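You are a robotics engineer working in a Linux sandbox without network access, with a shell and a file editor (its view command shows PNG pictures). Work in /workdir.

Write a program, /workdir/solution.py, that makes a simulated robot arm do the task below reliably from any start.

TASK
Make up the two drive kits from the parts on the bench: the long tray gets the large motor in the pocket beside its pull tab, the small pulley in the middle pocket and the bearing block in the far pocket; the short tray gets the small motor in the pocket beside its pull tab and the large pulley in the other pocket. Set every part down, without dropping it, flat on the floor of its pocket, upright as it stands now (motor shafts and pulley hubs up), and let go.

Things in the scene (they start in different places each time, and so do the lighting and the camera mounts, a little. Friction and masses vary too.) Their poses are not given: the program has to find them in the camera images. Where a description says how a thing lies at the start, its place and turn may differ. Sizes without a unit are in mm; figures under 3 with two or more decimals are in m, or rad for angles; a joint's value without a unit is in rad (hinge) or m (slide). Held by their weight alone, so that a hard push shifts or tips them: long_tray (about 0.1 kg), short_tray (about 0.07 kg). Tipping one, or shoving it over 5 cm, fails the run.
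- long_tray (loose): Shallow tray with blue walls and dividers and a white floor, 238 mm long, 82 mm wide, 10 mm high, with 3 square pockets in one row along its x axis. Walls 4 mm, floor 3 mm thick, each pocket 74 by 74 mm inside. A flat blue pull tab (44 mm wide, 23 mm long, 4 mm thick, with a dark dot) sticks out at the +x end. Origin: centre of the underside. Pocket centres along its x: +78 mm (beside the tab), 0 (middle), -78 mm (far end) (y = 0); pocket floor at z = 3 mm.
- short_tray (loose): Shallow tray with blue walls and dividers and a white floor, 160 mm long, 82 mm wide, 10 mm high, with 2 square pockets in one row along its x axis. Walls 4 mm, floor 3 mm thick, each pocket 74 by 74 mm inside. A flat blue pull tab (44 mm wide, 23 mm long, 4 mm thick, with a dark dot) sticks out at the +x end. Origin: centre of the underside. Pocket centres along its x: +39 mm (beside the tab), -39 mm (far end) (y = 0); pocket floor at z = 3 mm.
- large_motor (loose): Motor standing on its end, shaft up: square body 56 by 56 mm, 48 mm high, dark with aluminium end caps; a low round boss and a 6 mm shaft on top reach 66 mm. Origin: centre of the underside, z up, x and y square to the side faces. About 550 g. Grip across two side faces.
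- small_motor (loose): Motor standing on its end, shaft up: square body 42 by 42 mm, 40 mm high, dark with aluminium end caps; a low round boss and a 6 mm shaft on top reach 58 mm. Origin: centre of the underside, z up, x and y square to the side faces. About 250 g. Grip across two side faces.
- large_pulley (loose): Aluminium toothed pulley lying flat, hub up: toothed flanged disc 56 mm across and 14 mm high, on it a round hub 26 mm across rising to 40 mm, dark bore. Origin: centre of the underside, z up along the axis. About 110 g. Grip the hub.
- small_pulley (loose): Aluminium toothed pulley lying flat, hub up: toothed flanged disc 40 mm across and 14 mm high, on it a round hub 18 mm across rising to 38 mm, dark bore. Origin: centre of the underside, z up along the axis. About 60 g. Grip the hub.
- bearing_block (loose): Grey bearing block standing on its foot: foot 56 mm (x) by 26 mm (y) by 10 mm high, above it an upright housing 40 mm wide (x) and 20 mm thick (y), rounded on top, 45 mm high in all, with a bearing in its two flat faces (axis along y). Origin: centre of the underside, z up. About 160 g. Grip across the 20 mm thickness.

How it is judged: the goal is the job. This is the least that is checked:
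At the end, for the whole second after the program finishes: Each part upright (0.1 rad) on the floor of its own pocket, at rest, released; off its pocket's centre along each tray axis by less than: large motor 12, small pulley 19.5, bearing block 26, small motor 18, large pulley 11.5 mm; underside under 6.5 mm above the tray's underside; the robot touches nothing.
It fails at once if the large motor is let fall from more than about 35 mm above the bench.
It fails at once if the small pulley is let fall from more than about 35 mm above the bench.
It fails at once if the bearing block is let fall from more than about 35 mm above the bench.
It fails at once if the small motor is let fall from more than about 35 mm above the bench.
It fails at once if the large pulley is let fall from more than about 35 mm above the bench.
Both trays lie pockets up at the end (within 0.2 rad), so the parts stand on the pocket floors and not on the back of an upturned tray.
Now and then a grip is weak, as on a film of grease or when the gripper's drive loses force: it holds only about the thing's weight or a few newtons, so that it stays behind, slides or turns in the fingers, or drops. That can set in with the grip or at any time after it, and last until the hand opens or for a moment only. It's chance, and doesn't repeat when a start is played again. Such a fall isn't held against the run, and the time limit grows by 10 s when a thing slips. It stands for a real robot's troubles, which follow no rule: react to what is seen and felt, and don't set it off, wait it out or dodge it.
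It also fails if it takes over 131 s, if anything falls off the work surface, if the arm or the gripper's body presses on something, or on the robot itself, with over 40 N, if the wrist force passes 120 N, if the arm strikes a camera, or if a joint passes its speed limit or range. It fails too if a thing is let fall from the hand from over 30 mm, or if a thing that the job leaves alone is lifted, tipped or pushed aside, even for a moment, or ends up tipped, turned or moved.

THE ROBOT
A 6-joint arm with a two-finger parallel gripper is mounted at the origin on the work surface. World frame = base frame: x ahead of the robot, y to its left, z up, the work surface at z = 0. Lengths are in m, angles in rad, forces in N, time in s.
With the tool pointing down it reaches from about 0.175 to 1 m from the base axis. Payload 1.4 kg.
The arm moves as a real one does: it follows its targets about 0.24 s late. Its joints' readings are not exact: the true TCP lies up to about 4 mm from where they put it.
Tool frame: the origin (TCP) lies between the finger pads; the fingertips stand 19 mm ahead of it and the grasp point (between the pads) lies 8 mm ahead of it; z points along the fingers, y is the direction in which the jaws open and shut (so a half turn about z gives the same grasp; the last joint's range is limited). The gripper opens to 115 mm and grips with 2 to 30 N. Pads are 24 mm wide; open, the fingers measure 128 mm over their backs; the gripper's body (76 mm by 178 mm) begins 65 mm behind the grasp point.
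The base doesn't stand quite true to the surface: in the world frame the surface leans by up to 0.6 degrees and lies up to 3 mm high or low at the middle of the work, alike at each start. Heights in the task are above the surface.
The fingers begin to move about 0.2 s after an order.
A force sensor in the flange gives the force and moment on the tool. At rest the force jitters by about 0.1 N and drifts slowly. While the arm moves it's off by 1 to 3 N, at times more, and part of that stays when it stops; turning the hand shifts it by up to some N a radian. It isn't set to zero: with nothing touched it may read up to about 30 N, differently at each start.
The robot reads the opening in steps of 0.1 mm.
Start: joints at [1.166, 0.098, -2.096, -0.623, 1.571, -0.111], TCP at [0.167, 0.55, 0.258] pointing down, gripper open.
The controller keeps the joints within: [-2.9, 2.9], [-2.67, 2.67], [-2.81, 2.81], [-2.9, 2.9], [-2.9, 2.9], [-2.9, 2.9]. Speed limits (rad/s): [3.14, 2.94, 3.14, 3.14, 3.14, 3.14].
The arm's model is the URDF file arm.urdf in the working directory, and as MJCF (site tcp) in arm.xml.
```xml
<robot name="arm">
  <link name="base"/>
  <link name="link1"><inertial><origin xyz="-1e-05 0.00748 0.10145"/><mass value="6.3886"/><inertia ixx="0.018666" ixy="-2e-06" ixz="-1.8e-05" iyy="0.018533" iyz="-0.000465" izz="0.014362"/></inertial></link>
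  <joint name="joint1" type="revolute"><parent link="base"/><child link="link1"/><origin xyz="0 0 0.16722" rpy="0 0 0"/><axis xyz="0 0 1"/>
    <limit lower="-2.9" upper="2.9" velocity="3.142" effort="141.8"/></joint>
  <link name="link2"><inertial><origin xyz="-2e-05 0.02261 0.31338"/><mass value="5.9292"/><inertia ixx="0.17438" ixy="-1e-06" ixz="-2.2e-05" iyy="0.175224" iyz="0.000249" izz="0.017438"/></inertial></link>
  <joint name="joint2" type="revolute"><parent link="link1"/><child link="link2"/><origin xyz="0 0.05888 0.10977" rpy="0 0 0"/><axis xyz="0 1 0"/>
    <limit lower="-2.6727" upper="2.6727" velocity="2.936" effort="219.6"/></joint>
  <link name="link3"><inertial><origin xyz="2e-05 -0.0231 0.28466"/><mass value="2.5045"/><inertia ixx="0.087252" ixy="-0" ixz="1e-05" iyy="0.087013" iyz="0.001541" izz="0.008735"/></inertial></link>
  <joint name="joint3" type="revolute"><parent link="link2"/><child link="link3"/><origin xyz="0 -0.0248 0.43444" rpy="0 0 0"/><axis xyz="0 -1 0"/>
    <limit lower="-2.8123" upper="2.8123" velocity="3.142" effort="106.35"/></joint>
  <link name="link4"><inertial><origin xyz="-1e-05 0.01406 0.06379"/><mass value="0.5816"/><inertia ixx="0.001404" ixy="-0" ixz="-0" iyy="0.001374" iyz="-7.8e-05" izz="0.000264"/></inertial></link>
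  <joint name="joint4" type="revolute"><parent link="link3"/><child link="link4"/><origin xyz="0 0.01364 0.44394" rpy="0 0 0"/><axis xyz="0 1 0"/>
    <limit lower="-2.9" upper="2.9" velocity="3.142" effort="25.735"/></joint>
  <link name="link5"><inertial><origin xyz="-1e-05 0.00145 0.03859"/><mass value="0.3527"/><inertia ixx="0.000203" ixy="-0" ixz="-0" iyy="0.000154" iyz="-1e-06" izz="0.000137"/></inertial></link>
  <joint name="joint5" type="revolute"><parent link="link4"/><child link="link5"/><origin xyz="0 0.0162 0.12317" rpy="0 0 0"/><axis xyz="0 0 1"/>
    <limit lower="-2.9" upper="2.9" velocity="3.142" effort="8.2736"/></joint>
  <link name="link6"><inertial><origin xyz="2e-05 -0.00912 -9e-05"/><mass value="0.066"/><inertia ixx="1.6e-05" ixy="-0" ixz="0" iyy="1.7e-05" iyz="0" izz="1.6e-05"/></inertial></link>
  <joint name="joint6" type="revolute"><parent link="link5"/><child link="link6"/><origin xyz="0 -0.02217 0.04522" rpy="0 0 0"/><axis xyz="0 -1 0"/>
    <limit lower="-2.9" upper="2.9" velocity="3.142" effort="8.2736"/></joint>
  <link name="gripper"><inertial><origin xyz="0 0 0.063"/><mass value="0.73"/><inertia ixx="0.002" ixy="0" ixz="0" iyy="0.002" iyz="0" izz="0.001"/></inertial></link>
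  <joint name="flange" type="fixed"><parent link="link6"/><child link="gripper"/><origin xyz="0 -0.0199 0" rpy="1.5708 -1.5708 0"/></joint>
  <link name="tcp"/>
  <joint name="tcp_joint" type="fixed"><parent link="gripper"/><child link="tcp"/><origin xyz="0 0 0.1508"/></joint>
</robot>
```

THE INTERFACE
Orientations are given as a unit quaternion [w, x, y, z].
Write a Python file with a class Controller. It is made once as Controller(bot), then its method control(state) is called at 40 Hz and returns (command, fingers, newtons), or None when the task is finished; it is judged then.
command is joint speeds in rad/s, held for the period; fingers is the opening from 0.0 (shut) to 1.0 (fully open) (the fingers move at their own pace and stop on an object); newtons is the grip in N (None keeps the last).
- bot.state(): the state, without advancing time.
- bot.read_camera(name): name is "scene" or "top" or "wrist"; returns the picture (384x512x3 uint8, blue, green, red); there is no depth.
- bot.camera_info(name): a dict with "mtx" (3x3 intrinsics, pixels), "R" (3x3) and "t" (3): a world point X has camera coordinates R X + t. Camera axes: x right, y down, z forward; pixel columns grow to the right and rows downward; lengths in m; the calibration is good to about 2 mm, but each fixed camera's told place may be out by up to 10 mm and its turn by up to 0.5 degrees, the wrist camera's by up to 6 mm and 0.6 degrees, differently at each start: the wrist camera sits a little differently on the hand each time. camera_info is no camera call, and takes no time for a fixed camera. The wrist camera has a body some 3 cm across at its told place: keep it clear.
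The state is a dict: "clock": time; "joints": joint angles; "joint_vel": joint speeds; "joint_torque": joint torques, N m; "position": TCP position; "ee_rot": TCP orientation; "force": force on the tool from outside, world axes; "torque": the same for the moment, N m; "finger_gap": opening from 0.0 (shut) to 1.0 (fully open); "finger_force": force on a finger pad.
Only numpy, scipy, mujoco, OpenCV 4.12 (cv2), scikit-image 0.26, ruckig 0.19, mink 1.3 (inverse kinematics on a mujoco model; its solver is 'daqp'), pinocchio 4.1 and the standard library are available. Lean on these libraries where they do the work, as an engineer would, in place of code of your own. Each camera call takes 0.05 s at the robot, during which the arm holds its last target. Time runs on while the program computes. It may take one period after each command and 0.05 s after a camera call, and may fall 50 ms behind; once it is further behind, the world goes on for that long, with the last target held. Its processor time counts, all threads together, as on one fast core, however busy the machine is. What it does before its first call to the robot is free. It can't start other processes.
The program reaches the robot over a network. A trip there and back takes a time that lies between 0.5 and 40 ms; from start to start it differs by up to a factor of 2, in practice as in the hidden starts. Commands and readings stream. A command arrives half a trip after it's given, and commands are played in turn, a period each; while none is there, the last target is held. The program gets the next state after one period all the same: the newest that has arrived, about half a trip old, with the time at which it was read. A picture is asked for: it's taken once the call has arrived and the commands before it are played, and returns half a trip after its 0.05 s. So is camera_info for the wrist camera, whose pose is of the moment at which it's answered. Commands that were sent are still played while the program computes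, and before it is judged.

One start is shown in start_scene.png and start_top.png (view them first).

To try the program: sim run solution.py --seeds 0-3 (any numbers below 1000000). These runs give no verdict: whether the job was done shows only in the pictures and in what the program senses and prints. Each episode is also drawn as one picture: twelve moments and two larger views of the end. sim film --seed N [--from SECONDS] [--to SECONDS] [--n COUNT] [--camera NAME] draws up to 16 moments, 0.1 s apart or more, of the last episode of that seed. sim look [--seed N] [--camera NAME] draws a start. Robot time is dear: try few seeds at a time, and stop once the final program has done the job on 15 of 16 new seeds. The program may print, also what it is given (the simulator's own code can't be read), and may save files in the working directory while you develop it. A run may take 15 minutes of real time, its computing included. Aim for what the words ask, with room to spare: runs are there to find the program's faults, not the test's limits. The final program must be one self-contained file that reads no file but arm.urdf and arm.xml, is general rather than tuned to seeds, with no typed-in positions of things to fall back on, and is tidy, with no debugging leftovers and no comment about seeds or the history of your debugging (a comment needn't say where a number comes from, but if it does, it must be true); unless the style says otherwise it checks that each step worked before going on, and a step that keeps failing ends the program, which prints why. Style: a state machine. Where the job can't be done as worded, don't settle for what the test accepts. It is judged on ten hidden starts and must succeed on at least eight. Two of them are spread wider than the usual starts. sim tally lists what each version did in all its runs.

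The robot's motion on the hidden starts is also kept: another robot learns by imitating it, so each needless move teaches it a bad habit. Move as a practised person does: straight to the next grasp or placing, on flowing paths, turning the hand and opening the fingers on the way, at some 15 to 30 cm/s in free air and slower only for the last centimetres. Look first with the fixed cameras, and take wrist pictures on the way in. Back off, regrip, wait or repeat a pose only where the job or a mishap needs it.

```bash
cd /workdir; ls -la; cat arm.xml; sim --help; nproc
```

View /workdir/start_scene.png

View /workdir/start_top.png

```text
total 548
drwxr-xr-x  3 agent agent   4096 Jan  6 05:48 .
drwxr-xr-x 23 root  root    4096 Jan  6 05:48 ..
-rw-r--r--  1 agent agent   3050 Jan  1  1970 arm.urdf
-rw-r--r--  1 agent agent   2087 Jan  1  1970 arm.xml
drwxr-xr-x  2 agent agent   4096 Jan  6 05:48 pics
-rw-r--r--  1 agent agent 287751 Jan  1  1970 start_scene.png
-rw-r--r--  1 agent agent 249295 Jan  1  1970 start_top.png
<mujoco model="arm">
  <compiler angle="radian" eulerseq="XYZ"/>
  <worldbody>
    <body name="link1" pos="0 0 0.16722" euler="0 0 0">
      <joint name="joint1" axis="0 0 1" range="-2.9 2.9" armature="4.1"/>
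      <inertial pos="-1e-05 0.00748 0.10145" mass="6.3886" fullinertia="0.018666 0.018533 0.014362 -2e-06 -1.8e-05 -0.000465"/>
      <body name="link2" pos="0 0.05888 0.10977" euler="0 0 0">
        <joint name="joint2" axis="0 1 0" range="-2.6727 2.6727" armature="10.9"/>
        <inertial pos="-2e-05 0.02261 0.31338" mass="5.9292" fullinertia="0.17438 0.175224 0.017438 -1e-06 -2.2e-05 0.000249"/>
        <body name="link3" pos="0 -0.0248 0.43444" euler="0 0 0">
          <joint name="joint3" axis="0 -1 0" range="-2.8123 2.8123" armature="3.72"/>
          <inertial pos="2e-05 -0.0231 0.28466" mass="2.5045" fullinertia="0.087252 0.087013 0.008735 -0 1e-05 0.001541"/>
          <body name="link4" pos="0 0.01364 0.44394" euler="0 0 0">
            <joint name="joint4" axis="0 1 0" range="-2.9 2.9" armature="0.237"/>
            <inertial pos="-1e-05 0.01406 0.06379" mass="0.5816" fullinertia="0.001404 0.001374 0.000264 -0 -0 -7.8e-05"/>
            <body name="link5" pos="0 0.0162 0.12317" euler="0 0 0">
              <joint name="joint5" axis="0 0 1" range="-2.9 2.9" armature="0.0234"/>
              <inertial pos="-1e-05 0.00145 0.03859" mass="0.3527" fullinertia="0.000203 0.000154 0.000137 -0 -0 -1e-06"/>
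              <body name="link6" pos="0 -0.02217 0.04522" euler="0 0 0">
                <joint name="joint6" axis="0 -1 0" range="-2.9 2.9" armature="0.0195"/>
                <inertial pos="2e-05 -0.00912 -9e-05" mass="0.066" fullinertia="1.6e-05 1.7e-05 1.6e-05 -0 0 0"/>
                <body name="gripper" pos="0 -0.0199 0" euler="1.5708 -1.5708 0">
                  <inertial pos="0 0 0.063" mass="0.73" diaginertia="0.002 0.002 0.001"/>
                  <site name="tcp" pos="0 0 0.1508"/>
                </body>
              </body>
            </body>
          </body>
        </body>
      </body>
    </body>
  </worldbody>
</mujoco>usage: sim [-h] {run,look,film,tally} ...

positional arguments:
  {run,look,film,tally}

options:
  -h, --help            show this help message and exit
4
```

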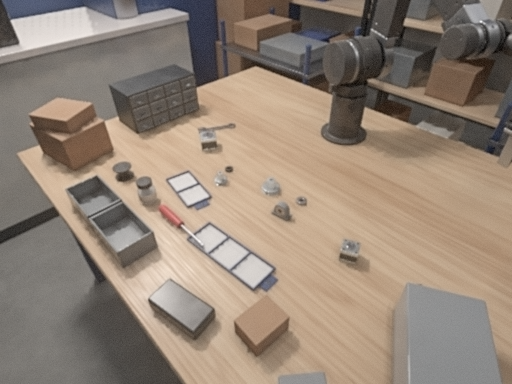

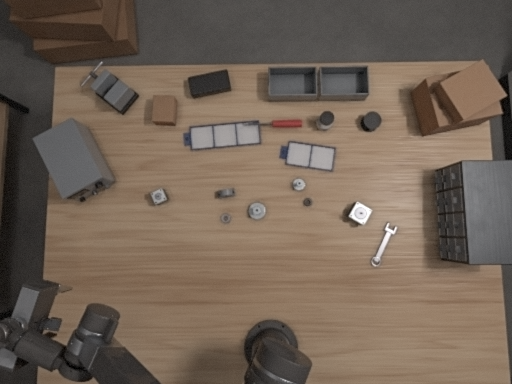

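```bash
cd /workdir; for c in run look film tally; do sim $c --help; done; ls pics; sim tally; python3 -c "import matplotlib; print(matplotlib.__version__)"; python3 --version; pip list 2>/dev/null; cat arm.urdf | head -5
```

```text
usage: sim run [-h] [--seeds SEEDS] [--film] program

positional arguments:
  program

options:
  -h, --help     show this help message and exit
  --seeds SEEDS
  --film
usage: sim look [-h] [--seed SEED] [--camera CAMERA]

options:
  -h, --help       show this help message and exit
  --seed SEED
  --camera CAMERA
usage: sim film [-h] [--seed SEED] [--from START] [--to STOP] [--n N]
                [--camera CAMERA]

options:
  -h, --help       show this help message and exit
  --seed SEED
  --from START
  --to STOP
  --n N
  --camera CAMERA
usage: sim tally [-h] [program]

positional arguments:
  program

options:
  -h, --help  show this help message and exit
no runs yet
Python 3.13.15
<robot name="arm">
  <link name="base"/>
  <link name="link1"><inertial><origin xyz="-1e-05 0.00748 0.10145"/><mass value="6.3886"/><inertia ixx="0.018666" ixy="-2e-06" ixz="-1.8e-05" iyy="0.018533" iyz="-0.000465" izz="0.014362"/></inertial></link>
  <joint name="joint1" type="revolute"><parent link="base"/><child link="link1"/><origin xyz="0 0 0.16722" rpy="0 0 0"/><axis xyz="0 0 1"/>
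    <limit lower="-2.9" upper="2.9" velocity="3.142" effort="141.8"/></joint>
Traceback (most recent call last):
  File "<string>", line 1, in <module>
    import matplotlib; print(matplotlib.__version__)
    ^^^^^^^^^^^^^^^^^
ModuleNotFoundError: No module named 'matplotlib'
```

```bash
cd /workdir; for s in 0 1 2 3 4 5; do sim look --seed $s --camera top; done; sim look --seed 0 --camera wrist; sim look --seed 1; ls -la pics
```

```text
picture: /workdir/pics/look_1.png
picture: /workdir/pics/look_2.png
picture: /workdir/pics/look_3.png
picture: /workdir/pics/look_4.png
picture: /workdir/pics/look_5.png
picture: /workdir/pics/look_6.png
picture: /workdir/pics/look_7.png
picture: /workdir/pics/look_8.png
total 2016
drwxr-xr-x 2 agent agent   4096 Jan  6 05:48 .
drwxr-xr-x 3 agent agent   4096 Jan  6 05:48 ..
-rw-r--r-- 1 agent agent 250003 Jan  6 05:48 look_1.png
-rw-r--r-- 1 agent agent 250203 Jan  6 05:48 look_2.png
-rw-r--r-- 1 agent agent 255803 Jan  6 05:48 look_3.png
-rw-r--r-- 1 agent agent 254568 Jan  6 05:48 look_4.png
-rw-r--r-- 1 agent agent 249188 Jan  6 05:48 look_5.png
-rw-r--r-- 1 agent agent 253077 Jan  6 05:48 look_6.png
-rw-r--r-- 1 agent agent 230853 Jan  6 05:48 look_7.png
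-rw-r--r-- 1 agent agent 291742 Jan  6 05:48 look_8.png
```

```bash
cd /workdir; python3 -c "
import cv2,numpy as np
im=[cv2.imread(f'pics/look_{i}.png') for i in range(1,9)]
print([i.shape for i in im])
cv2.imwrite('m.png',np.vstack([np.hstack(im[0:3]),np.hstack(im[3:6]),np.hstack([im[6],im[7],im[7]*0])]))"
```

View /workdir/m.png

```text
[(384, 512, 3), (384, 512, 3), (384, 512, 3), (384, 512, 3), (384, 512, 3), (384, 512, 3), (384, 512, 3), (384, 512, 3)]
```

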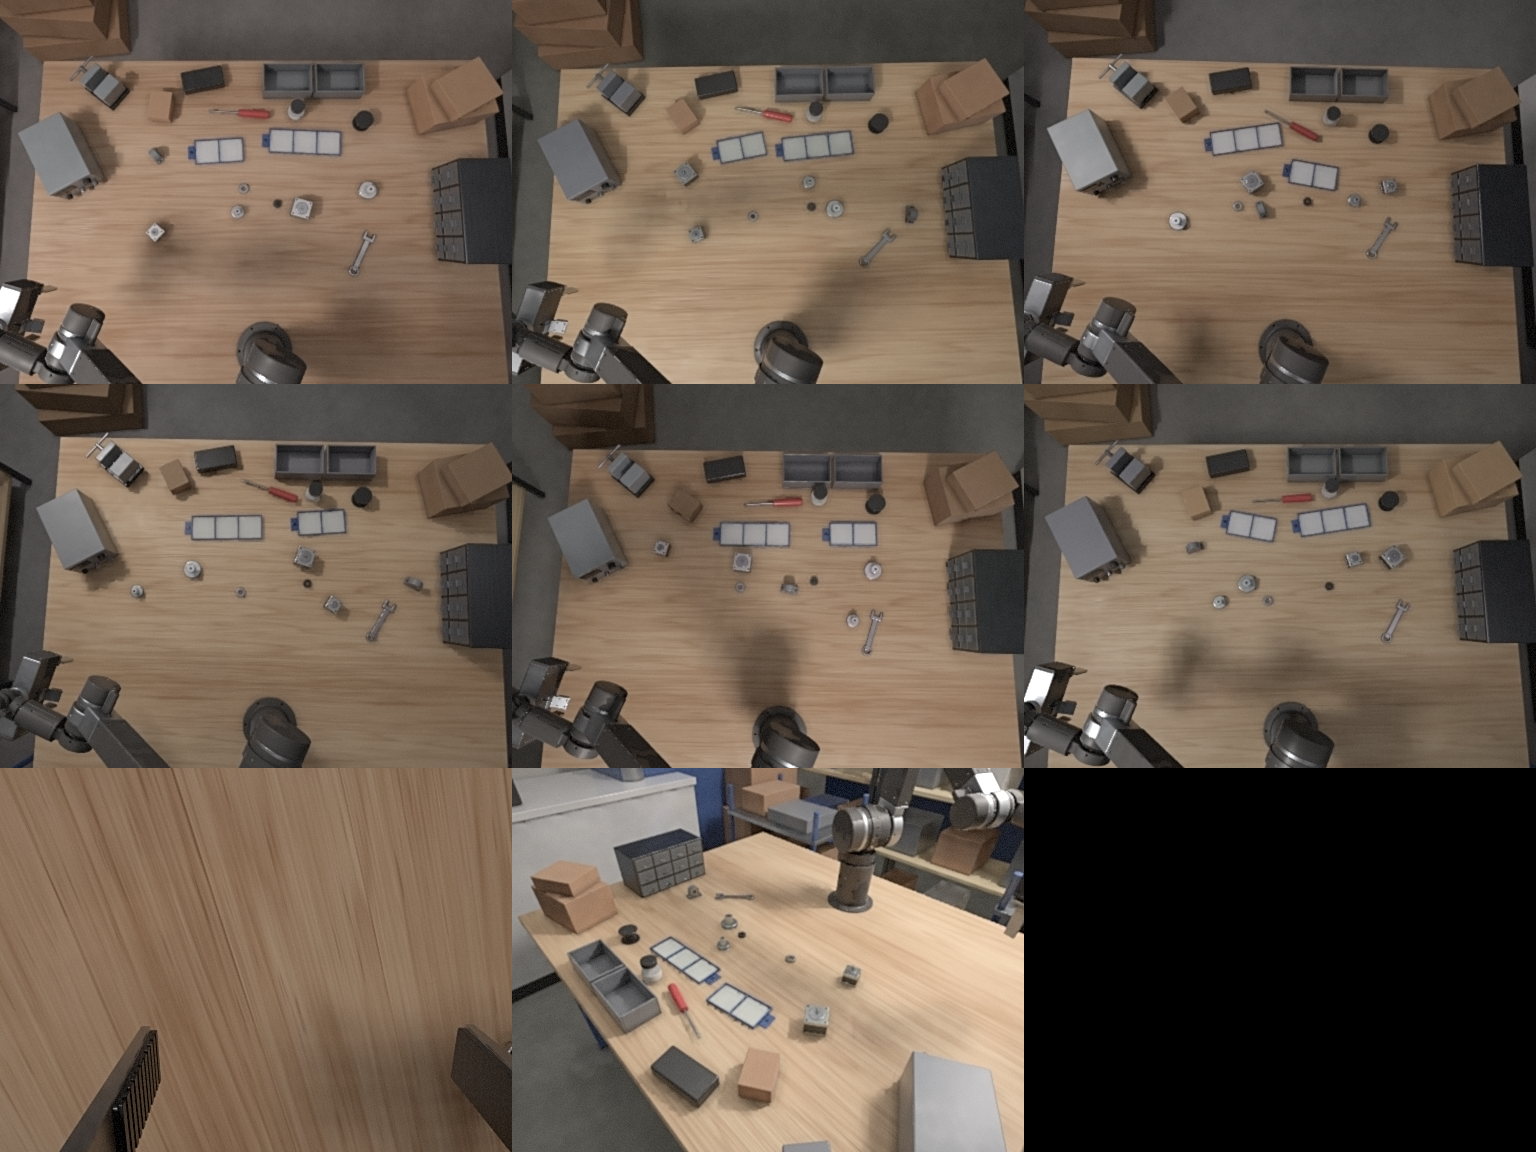

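```bash
cd /workdir; mkdir -p data dev; cat > dev/probe.py <<'EOF'
import numpy as np, mujoco, pickle, time, os
from scipy.spatial.transform import Rotation as Ro
class Controller:
    def __init__(s,bot):
        s.bot=bot; s.m=mujoco.MjModel.from_xml_path('arm.xml'); s.d=mujoco.MjData(s.m)
        s.log=[]; s.pics=[]; s.g=s.run(); s.f=1.0
    def fk(s,q):
        s.d.qpos[:]=q; mujoco.mj_kinematics(s.m,s.d); mujoco.mj_comPos(s.m,s.d)
        return s.d.site_xpos[0].copy(), s.d.site_xmat[0].reshape(3,3).copy()
    def ik(s,q,p,R):
        q=q.copy()
        for i in range(8):
            p0,R0=s.fk(q); J=np.zeros((6,6)); mujoco.mj_jacSite(s.m,s.d,J[:3],J[3:],0)
            q+=np.linalg.solve(J,np.r_[p-p0,Ro.from_matrix(R@R0.T).as_rotvec()])
        return q
    def snap(s,n):
        a=s.bot.state(); im=s.bot.read_camera(n); b=s.bot.state(); inf=s.bot.camera_info(n); c=s.bot.state()
        s.pics.append(dict(name=n,im=im,info=inf,a=a,b=b,c=c,k=len(s.log)))
    def move(s,p,yaw,T,snaps=()):
        p0,R0=s.fk(s.q); y0=s.yaw; n=int(T*40)
        for i in range(1,n+1):
            u=i/n; u=u**3*(10-15*u+6*u*u)
            y=y0+(yaw-y0)*u
            R=Ro.from_euler('z',y).as_matrix()@np.diag([1,-1,-1.])
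            q=s.ik(s.q,p0+(np.array(p)-p0)*u,R); v=(q-s.q)*40; s.q=q
            yield v
            if i in snaps: s.snap('wrist')
        s.yaw=yaw
    def wait(s,T):
        for i in range(int(T*40)): yield np.zeros(6)
    def run(s):
        s.q=np.array(s.st['joints']); p,R=s.fk(s.q); print(p,R,s.st); s.yaw=np.arctan2(R[1,0],R[0,0]); y0=s.yaw
        for n in ['top','scene','wrist']: s.snap(n)
        for f in [0.7,0.4,0.0,1.0]:
            s.f=f; yield from s.wait(1.2); s.snap('wrist')
        for p,y in [((.48,.3,.2),0),((.48,0,.2),0),((.48,-.3,.2),0),((.6,-.15,.15),-.6),((.6,.1,.15),-1.2)]:
            yield from s.move(p,y0+y,1.6,(32,48)); yield from s.wait(.7); s.snap('wrist')
        s.snap('top'); s.snap('scene')
        pickle.dump((s.log,s.pics),open(f'data/probe_{int(time.time()*1000)%10**8}_{os.getpid()}.pkl','wb'))
    def control(s,st):
        s.st=st
        try: v=next(s.g)
        except StopIteration: return None
        s.log.append((st,s.q.copy(),v,s.f))
        return v,s.f,20
EOF
time sim run dev/probe.py --seeds 0-1; ls data
```

```text
seed 0: ran (19.12 s)
  peaks (forces smoothed over 0.04 s; joint_speed as a share of its limit): {'wrist_N': 0.96, 'joint_speed': 0.32}
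  printed:
    [0.16622788 0.54969449 0.25668133] [[ 2.89582918e-01  9.57152645e-01 -7.40777639e-04]
     [ 9.57151157e-01 -2.89583784e-01 -1.70137691e-03]
     [-1.84299460e-03 -2.16346484e-04 -9.99998278e-01]] {'clock': 0.0, 'joints': array([ 1.16559956,  0.09791423, -2.09715359, -0.62241627,  1.57080279,
           -0.11140868]), 'joint_vel': array([ 0.00129476, -0.00067726, -0.00261327, -0.00135331, -0.00255205,
           -0.00042797]), 'joint_torque': array([-8.06072323e-02, -2.09547988e+01,  1.41406634e+01, -2.30892988e+00,
           -1.00689669e-02,  9.77999739e-03]), 'position': array([0.16622841, 0.54969433, 0.25668133]), 'ee_rot': array([ 4.63817902e-04,  8.02987849e-01,  5.95994676e-01, -8.03329604e-04]), 'force': array([  3.21446068,   6.00029642, -10.03914798]), 'torque': array([ 0.15081998, -0.19168247, -0.06529791]), 'finger_force': 0.0, 'finger_gap': 0.9995308427454388}
seed 1: ran (19.12 s)
  peaks (forces smoothed over 0.04 s; joint_speed as a share of its limit): {'wrist_N': 0.96, 'joint_speed': 0.32}
  printed:
    [0.16622477 0.54969356 0.25667697] [[ 2.89589195e-01  9.57150743e-01 -7.43875161e-04]
     [ 9.57149248e-01 -2.89590068e-01 -1.70575870e-03]
     [-1.84808706e-03 -2.18030263e-04 -9.99998269e-01]] {'clock': 0.0, 'joints': array([ 1.16560355,  0.09791789, -2.09715915, -0.62242024,  1.57080391,
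           -0.11139813]), 'joint_vel': array([-0.00051531,  0.00059872, -0.00222722, -0.00037286,  0.00248481,
            0.00185592]), 'joint_torque': array([-7.52900971e-02, -2.09869514e+01,  1.41527989e+01, -2.30528856e+00,
            1.70259708e-02,  2.28055245e-02]), 'position': array([0.1662253 , 0.5496934 , 0.25667697]), 'ee_rot': array([ 4.64656763e-04,  8.02989803e-01,  5.95992039e-01, -8.05877490e-04]), 'force': array([ 0.844395  , -5.84709581, -2.59215229]), 'torque': array([-0.05645705,  0.02547862, -0.06149004]), 'finger_force': 0.0, 'finger_gap': 0.9995308427454388}
seed 0 drawn, picture: /workdir/pics/film_2_0.png
seed 1 drawn, picture: /workdir/pics/film_2_1.png
2 run
probe_14582762_1393.pkl
probe_14583789_1392.pkl

real	0m20.827s
user	0m0.035s
sys	0m0.004s
```

```bash
cd /workdir; cat > dev/an1.py <<'EOF'
import pickle,glob,numpy as np,cv2
from scipy.spatial.transform import Rotation as Ro
np.set_printoptions(precision=4,suppress=True,linewidth=160)
for n,f in enumerate(sorted(glob.glob('data/probe*'))):
    log,pics=pickle.load(open(f,'rb'))
    for p in pics:
        R=np.array(p['info']['R']);t=np.array(p['info']['t']);C=-R.T@t
        if p['name']!='wrist':
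            print(p['name'],C,R.ravel(),np.array(p['info']['mtx']).ravel(),p['a']['clock'],p['b']['clock'],p['c']['clock'])
        else:
            Rh=Ro.from_quat(p['c']['ee_rot'],scalar_first=True).as_matrix()
            print('w',Rh.T@(C-p['c']['position']),Ro.from_matrix(Rh.T@R.T).as_rotvec(),p['a']['clock'],p['b']['clock'],p['c']['clock'],log[p['k']][0]['clock'] if p['k']<len(log) else 0,p['a']['finger_gap'])
    print(pics[2]['info'], Rh.T@np.array(pics[-3]['info']['R']).T)
    ims=[p['im'] for p in pics if p['name']=='wrist']
    sel=[ims[i] for i in (0,2,3,5,7,8,10,11,13,16,18,19)]
    cv2.imwrite(f'm{n}.png',np.vstack([np.hstack(sel[i:i+3]) for i in (0,3,6,9)]))
    t=np.array([l[0]['clock'] for l in log]);q=np.array([l[0]['joints'] for l in log]);qc=np.array([l[1] for l in log])
    for i in range(190,285,3): print(round(t[i],3),qc[i,0].round(4),q[i,0].round(4),log[i][0]['force'],log[i][0]['joint_vel'][0].round(3),log[i][2][0].round(3)) if n==0 else 0
    print(q[-1]-qc[-1])
    if n==0: print([(round(l[0]['clock'],2),round(l[0]['finger_gap'],3)) for l in log[90:190:2]])
EOF
python3 dev/an1.py
```

View /workdir/m0.png

```text
top [0.3385 0.0361 1.1879] [-0.0199 -0.9998 -0.0093 -0.9909  0.021  -0.1326  0.1328  0.0066 -0.9911] [359.7275   0.     255.7094   0.     359.7275 189.7142   0.       0.       1.    ] 0.0 0.0583 0.0583
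scene [1.0263 0.6005 0.674 ] [-0.7242  0.6895  0.0129  0.4401  0.4764 -0.7612 -0.531  -0.5456 -0.6484] [343.9577   0.     254.3251   0.     343.9577 189.7286   0.       0.       1.    ] 0.0583 0.1083 0.1083
w [ 0.0811 -0.0208 -0.1296] [-0.2392 -0.2385  1.5578] 0.1083 0.1667 0.1667 0.0 0.9995308427454388
w [ 0.0811 -0.0208 -0.1296] [-0.2393 -0.2385  1.5578] 1.3667 1.425 1.425 1.3667 0.6995655951346655
w [ 0.0811 -0.0208 -0.1296] [-0.2392 -0.2385  1.5578] 2.625 2.6833 2.6917 2.625 0.3996003475238923
w [ 0.0811 -0.0208 -0.1296] [-0.2392 -0.2385  1.5578] 3.8917 3.95 3.9583 3.8917 0.004239791485664639
w [ 0.0811 -0.0208 -0.1296] [-0.2392 -0.2385  1.5578] 5.1583 5.2167 5.225 5.1583 0.9995308427454388
w [ 0.0811 -0.0208 -0.1296] [-0.2392 -0.2385  1.5578] 6.025 6.0917 6.0917 6.025 0.9995308427454388
w [ 0.0811 -0.0208 -0.1296] [-0.2392 -0.2385  1.5578] 6.4917 6.5583 6.5583 6.4917 0.9995308427454388
w [ 0.0811 -0.0208 -0.1296] [-0.2392 -0.2385  1.5578] 7.6583 7.7167 7.7167 7.6583 0.9995308427454388
w [ 0.0835 -0.0215 -0.1296] [-0.2392 -0.2385  1.5578] 8.5167 8.575 8.5833 8.5167 0.9995308427454388
w [ 0.0833 -0.0214 -0.1296] [-0.2392 -0.2385  1.5577] 8.9833 9.0417 9.05 8.9833 0.9995308427454388
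w [ 0.0811 -0.0208 -0.1296] [-0.2392 -0.2385  1.5578] 10.15 10.2083 10.2167 10.15 0.9995308427454388
w [ 0.0811 -0.0208 -0.1296] [-0.2392 -0.2385  1.5578] 11.0167 11.075 11.0833 11.0167 0.9995308427454388
w [ 0.0811 -0.0208 -0.1296] [-0.2392 -0.2385  1.5578] 11.4833 11.55 11.55 11.4833 0.9995308427454388
w [ 0.0811 -0.0208 -0.1296] [-0.2392 -0.2385  1.5578] 12.65 12.7083 12.7083 12.65 0.9995308427454388
w [ 0.0793 -0.0215 -0.13  ] [-0.2397 -0.2377  1.5529] 13.5083 13.5667 13.575 13.5083 0.9995308427454388
w [ 0.0795 -0.021  -0.13  ] [-0.2397 -0.2377  1.5534] 13.975 14.0333 14.0417 13.975 0.9995308427454388
w [ 0.0811 -0.0208 -0.1296] [-0.2392 -0.2385  1.5578] 15.1417 15.2 15.2083 15.1417 0.9995308427454388
w [ 0.0811 -0.0208 -0.1296] [-0.2392 -0.2385  1.5578] 16.0083 16.0667 16.075 16.0083 0.9995308427454388
w [ 0.0811 -0.0208 -0.1296] [-0.2392 -0.2385  1.5578] 16.475 16.5417 16.5417 16.475 0.9995308427454388
w [ 0.0811 -0.0208 -0.1296] [-0.2393 -0.2385  1.5578] 17.6417 17.7083 17.7083 0 0.9995308427454388
top [0.3385 0.0361 1.1879] [-0.0199 -0.9998 -0.0093 -0.9909  0.021  -0.1326  0.1328  0.0066 -0.9911] [359.7275   0.     255.7094   0.     359.7275 189.7142   0.       0.       1.    ] 17.7083 17.7667 17.7667
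scene [1.0263 0.6005 0.674 ] [-0.7242  0.6895  0.0129  0.4401  0.4764 -0.7612 -0.531  -0.5456 -0.6484] [343.9577   0.     254.3251   0.     343.9577 189.7286   0.       0.       1.    ] 17.7667 17.825 17.825
{'mtx': array([[424.573 ,   0.    , 253.5202],
       [  0.    , 424.573 , 191.5857],
       [  0.    ,   0.    ,   1.    ]]), 'R': array([[ 0.9571, -0.2898,  0.0003],
       [-0.2764, -0.9126,  0.3014],
       [-0.0871, -0.2886, -0.9535]]), 't': array([0.0208, 0.5087, 0.5658])} [[-0.0002 -0.954  -0.2997]
 [ 1.     -0.0003  0.0004]
 [-0.0005 -0.2997  0.954 ]]
5.108 1.1656 1.1656 [ 0.8994 -5.9068 -2.5156] -0.001 0.0
5.25 1.1654 1.1656 [ 0.5479 -5.8569 -2.7363] 0.0 -0.007
5.325 1.1627 1.1656 [ 0.6735 -5.9113 -2.3938] 0.001 -0.055
5.4 1.1547 1.1656 [ 0.6614 -6.0871 -2.7192] -0.002 -0.137
5.475 1.1392 1.1651 [ 0.4062 -5.6888 -2.6447] -0.019 -0.243
5.55 1.1151 1.162 [ 1.0379 -5.5395 -2.2388] -0.068 -0.362
5.625 1.0817 1.1542 [-0.1595 -4.825  -2.4491] -0.142 -0.487
5.7 1.0391 1.1401 [-0.1941 -5.6036 -3.2514] -0.235 -0.608
5.775 0.988 1.1183 [-0.004  -4.2567 -2.9012] -0.342 -0.717
5.85 0.9298 1.0885 [ 0.1826 -5.1716 -2.8087] -0.454 -0.804
5.925 0.8664 1.0505 [-0.7398 -4.3201 -4.1229] -0.561 -0.861
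6.0 0.8005 1.0044 [-1.195  -7.0498 -1.6685] -0.665 -0.883
6.142 0.735 0.9008 [ 2.421  -4.848  -2.0304] -0.718 -0.865
6.217 0.6726 0.8529 [ 0.5878 -4.1885 -0.8721] -0.594 -0.812
6.292 0.6157 0.8069 [ 1.4027 -5.7684 -2.5763] -0.65 -0.729
6.367 0.5662 0.7553 [-0.3843 -4.8439 -3.9298] -0.72 -0.624
6.442 0.5253 0.7004 [ 1.8247 -5.0184 -2.4354] -0.735 -0.506
6.583 0.4934 0.602 [ 0.2394 -5.9895 -1.5961] -0.621 -0.385
6.658 0.4704 0.5621 [ 0.7143 -7.1443 -3.1143] -0.445 -0.267
6.733 0.4558 0.5323 [ 0.3717 -7.5642 -1.4209] -0.365 -0.161
6.808 0.4481 0.5066 [ 0.5912 -5.0348 -4.2019] -0.32 -0.075
6.883 0.4456 0.4849 [ 1.5053 -5.7896 -3.019 ] -0.256 -0.017
6.958 0.4454 0.4686 [-0.2203 -5.0711 -2.2975] -0.177 0.0
7.033 0.4454 0.4582 [ 1.3241 -5.8195 -2.7816] -0.104 0.0
7.108 0.4454 0.4524 [ 0.6169 -4.8226 -2.2253] -0.055 0.0
7.183 0.4454 0.4496 [ 0.1789 -5.623  -3.0214] -0.025 0.0
7.258 0.4454 0.4482 [ 0.5952 -5.8017 -2.6853] -0.014 0.0
7.333 0.4454 0.4475 [ 0.4579 -5.6216 -2.4676] -0.008 0.0
7.408 0.4454 0.447 [ 0.5817 -5.9725 -2.2513] -0.006 0.0
7.483 0.4454 0.4466 [ 0.4594 -5.537  -2.3957] -0.005 0.0
7.558 0.4454 0.4462 [ 0.4924 -5.7682 -2.4957] -0.005 0.0
7.633 0.4454 0.446 [ 0.5829 -5.3737 -2.5187] -0.001 0.0
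[-0.0003 -0.0001  0.0014 -0.0006 -0.     -0.0001]
[(2.48, 0.4), (2.52, 0.4), (2.58, 0.4), (2.62, 0.4), (2.74, 0.4), (2.79, 0.4), (2.84, 0.4), (2.89, 0.4), (2.94, 0.377), (2.99, 0.324), (3.04, 0.262), (3.09, 0.194), (3.14, 0.126), (3.19, 0.057), (3.24, 0.02), (3.29, 0.007), (3.34, 0.004), (3.39, 0.004), (3.44, 0.004), (3.49, 0.004), (3.54, 0.004), (3.59, 0.004), (3.64, 0.004), (3.69, 0.004), (3.74, 0.004), (3.79, 0.004), (3.84, 0.004), (3.89, 0.004), (4.01, 0.004), (4.06, 0.004), (4.11, 0.004), (4.16, 0.004), (4.21, 0.026), (4.26, 0.079), (4.31, 0.143), (4.36, 0.21), (4.41, 0.278), (4.46, 0.347), (4.51, 0.415), (4.56, 0.485), (4.61, 0.554), (4.66, 0.623), (4.71, 0.692), (4.76, 0.761), (4.81, 0.83), (4.86, 0.9), (4.91, 0.961), (4.96, 0.987), (5.01, 0.995), (5.06, 0.998)]
top [0.3609 0.0241 1.1699] [-0.0102 -0.9999 -0.0016 -0.9923  0.0103 -0.1234  0.1234  0.0004 -0.9924] [359.7275   0.     255.7094   0.     359.7275 189.7142   0.       0.       1.    ] 0.0 0.0583 0.0583
scene [1.022  0.6206 0.7162] [-0.7422  0.67    0.0171  0.4295  0.4951 -0.7553 -0.5145 -0.5532 -0.6551] [343.9577   0.     254.3251   0.     343.9577 189.7286   0.       0.       1.    ] 0.0583 0.1083 0.1083
w [ 0.0811 -0.0208 -0.1296] [-0.2393 -0.2385  1.5578] 0.1083 0.1667 0.1667 0.0 0.9995308427454388
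w [ 0.0811 -0.0208 -0.1296] [-0.2392 -0.2385  1.5578] 1.3667 1.4333 1.4333 1.3667 0.6995655951346655
w [ 0.0811 -0.0208 -0.1296] [-0.2393 -0.2385  1.5578] 2.6333 2.7 2.7 2.6333 0.3996003475238923
w [ 0.0811 -0.0208 -0.1296] [-0.2392 -0.2385  1.5578] 3.9 3.9667 3.9667 3.9 0.004239791485664639
w [ 0.0811 -0.0208 -0.1296] [-0.2392 -0.2385  1.5578] 5.1667 5.2333 5.2333 5.1667 0.9995308427454388
w [ 0.0811 -0.0208 -0.1296] [-0.2393 -0.2385  1.5578] 6.0333 6.1 6.1 6.0333 0.9995308427454388
w [ 0.0811 -0.0208 -0.1296] [-0.2392 -0.2385  1.5578] 6.5 6.5667 6.5667 6.5 0.9995308427454388
w [ 0.0811 -0.0208 -0.1296] [-0.2392 -0.2385  1.5578] 7.6667 7.7333 7.7333 7.6667 0.9995308427454388
w [ 0.0811 -0.0208 -0.1296] [-0.2393 -0.2385  1.5578] 8.5333 8.6 8.6 8.5333 0.9995308427454388
w [ 0.0811 -0.0208 -0.1296] [-0.2392 -0.2385  1.5578] 9.0 9.0667 9.0667 9.0 0.9995308427454388
w [ 0.0811 -0.0208 -0.1296] [-0.2392 -0.2385  1.5578] 10.1667 10.2333 10.2333 10.1667 0.9995308427454388
w [ 0.0811 -0.0208 -0.1296] [-0.2392 -0.2385  1.5578] 11.0333 11.1 11.1 11.0333 0.9995308427454388
w [ 0.0811 -0.0208 -0.1296] [-0.2393 -0.2385  1.5578] 11.5 11.5667 11.5667 11.5 0.9995308427454388
w [ 0.0811 -0.0208 -0.1296] [-0.2392 -0.2385  1.5578] 12.6667 12.7333 12.7333 12.6667 0.9995308427454388
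w [ 0.0811 -0.0208 -0.1296] [-0.2393 -0.2385  1.5578] 13.5333 13.6 13.6 13.5333 0.9995308427454388
w [ 0.0811 -0.0208 -0.1296] [-0.2393 -0.2385  1.5578] 14.0 14.0667 14.0667 14.0 0.9995308427454388
w [ 0.0811 -0.0208 -0.1296] [-0.2392 -0.2385  1.5578] 15.1667 15.2333 15.2333 15.1667 0.9995308427454388
w [ 0.0811 -0.0208 -0.1296] [-0.2392 -0.2385  1.5578] 16.0333 16.0917 16.0917 16.0333 0.9995308427454388
w [ 0.0811 -0.0208 -0.1296] [-0.2393 -0.2385  1.5578] 16.4917 16.55 16.55 16.4917 0.9995308427454388
w [ 0.0811 -0.0208 -0.1296] [-0.2392 -0.2385  1.5578] 17.65 17.7083 17.7083 0 0.9995308427454388
top [0.3609 0.0241 1.1699] [-0.0102 -0.9999 -0.0016 -0.9923  0.0103 -0.1234  0.1234  0.0004 -0.9924] [359.7275   0.     255.7094   0.     359.7275 189.7142   0.       0.       1.    ] 17.7083 17.7667 17.7667
scene [1.022  0.6206 0.7162] [-0.7422  0.67    0.0171  0.4295  0.4951 -0.7553 -0.5145 -0.5532 -0.6551] [343.9577   0.     254.3251   0.     343.9577 189.7286   0.       0.       1.    ] 17.7667 17.8167 17.8167
{'mtx': array([[424.573 ,   0.    , 253.5202],
       [  0.    , 424.573 , 191.5857],
       [  0.    ,   0.    ,   1.    ]]), 'R': array([[ 0.9571, -0.2898,  0.0003],
       [-0.2764, -0.9126,  0.3014],
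       [-0.0871, -0.2886, -0.9535]]), 't': array([0.0208, 0.5087, 0.5658])} [[-0.0002 -0.954  -0.2996]
 [ 1.     -0.0003  0.0004]
 [-0.0005 -0.2996  0.954 ]]
[-0.0003 -0.0001  0.0014 -0.0006 -0.     -0.0001]
```

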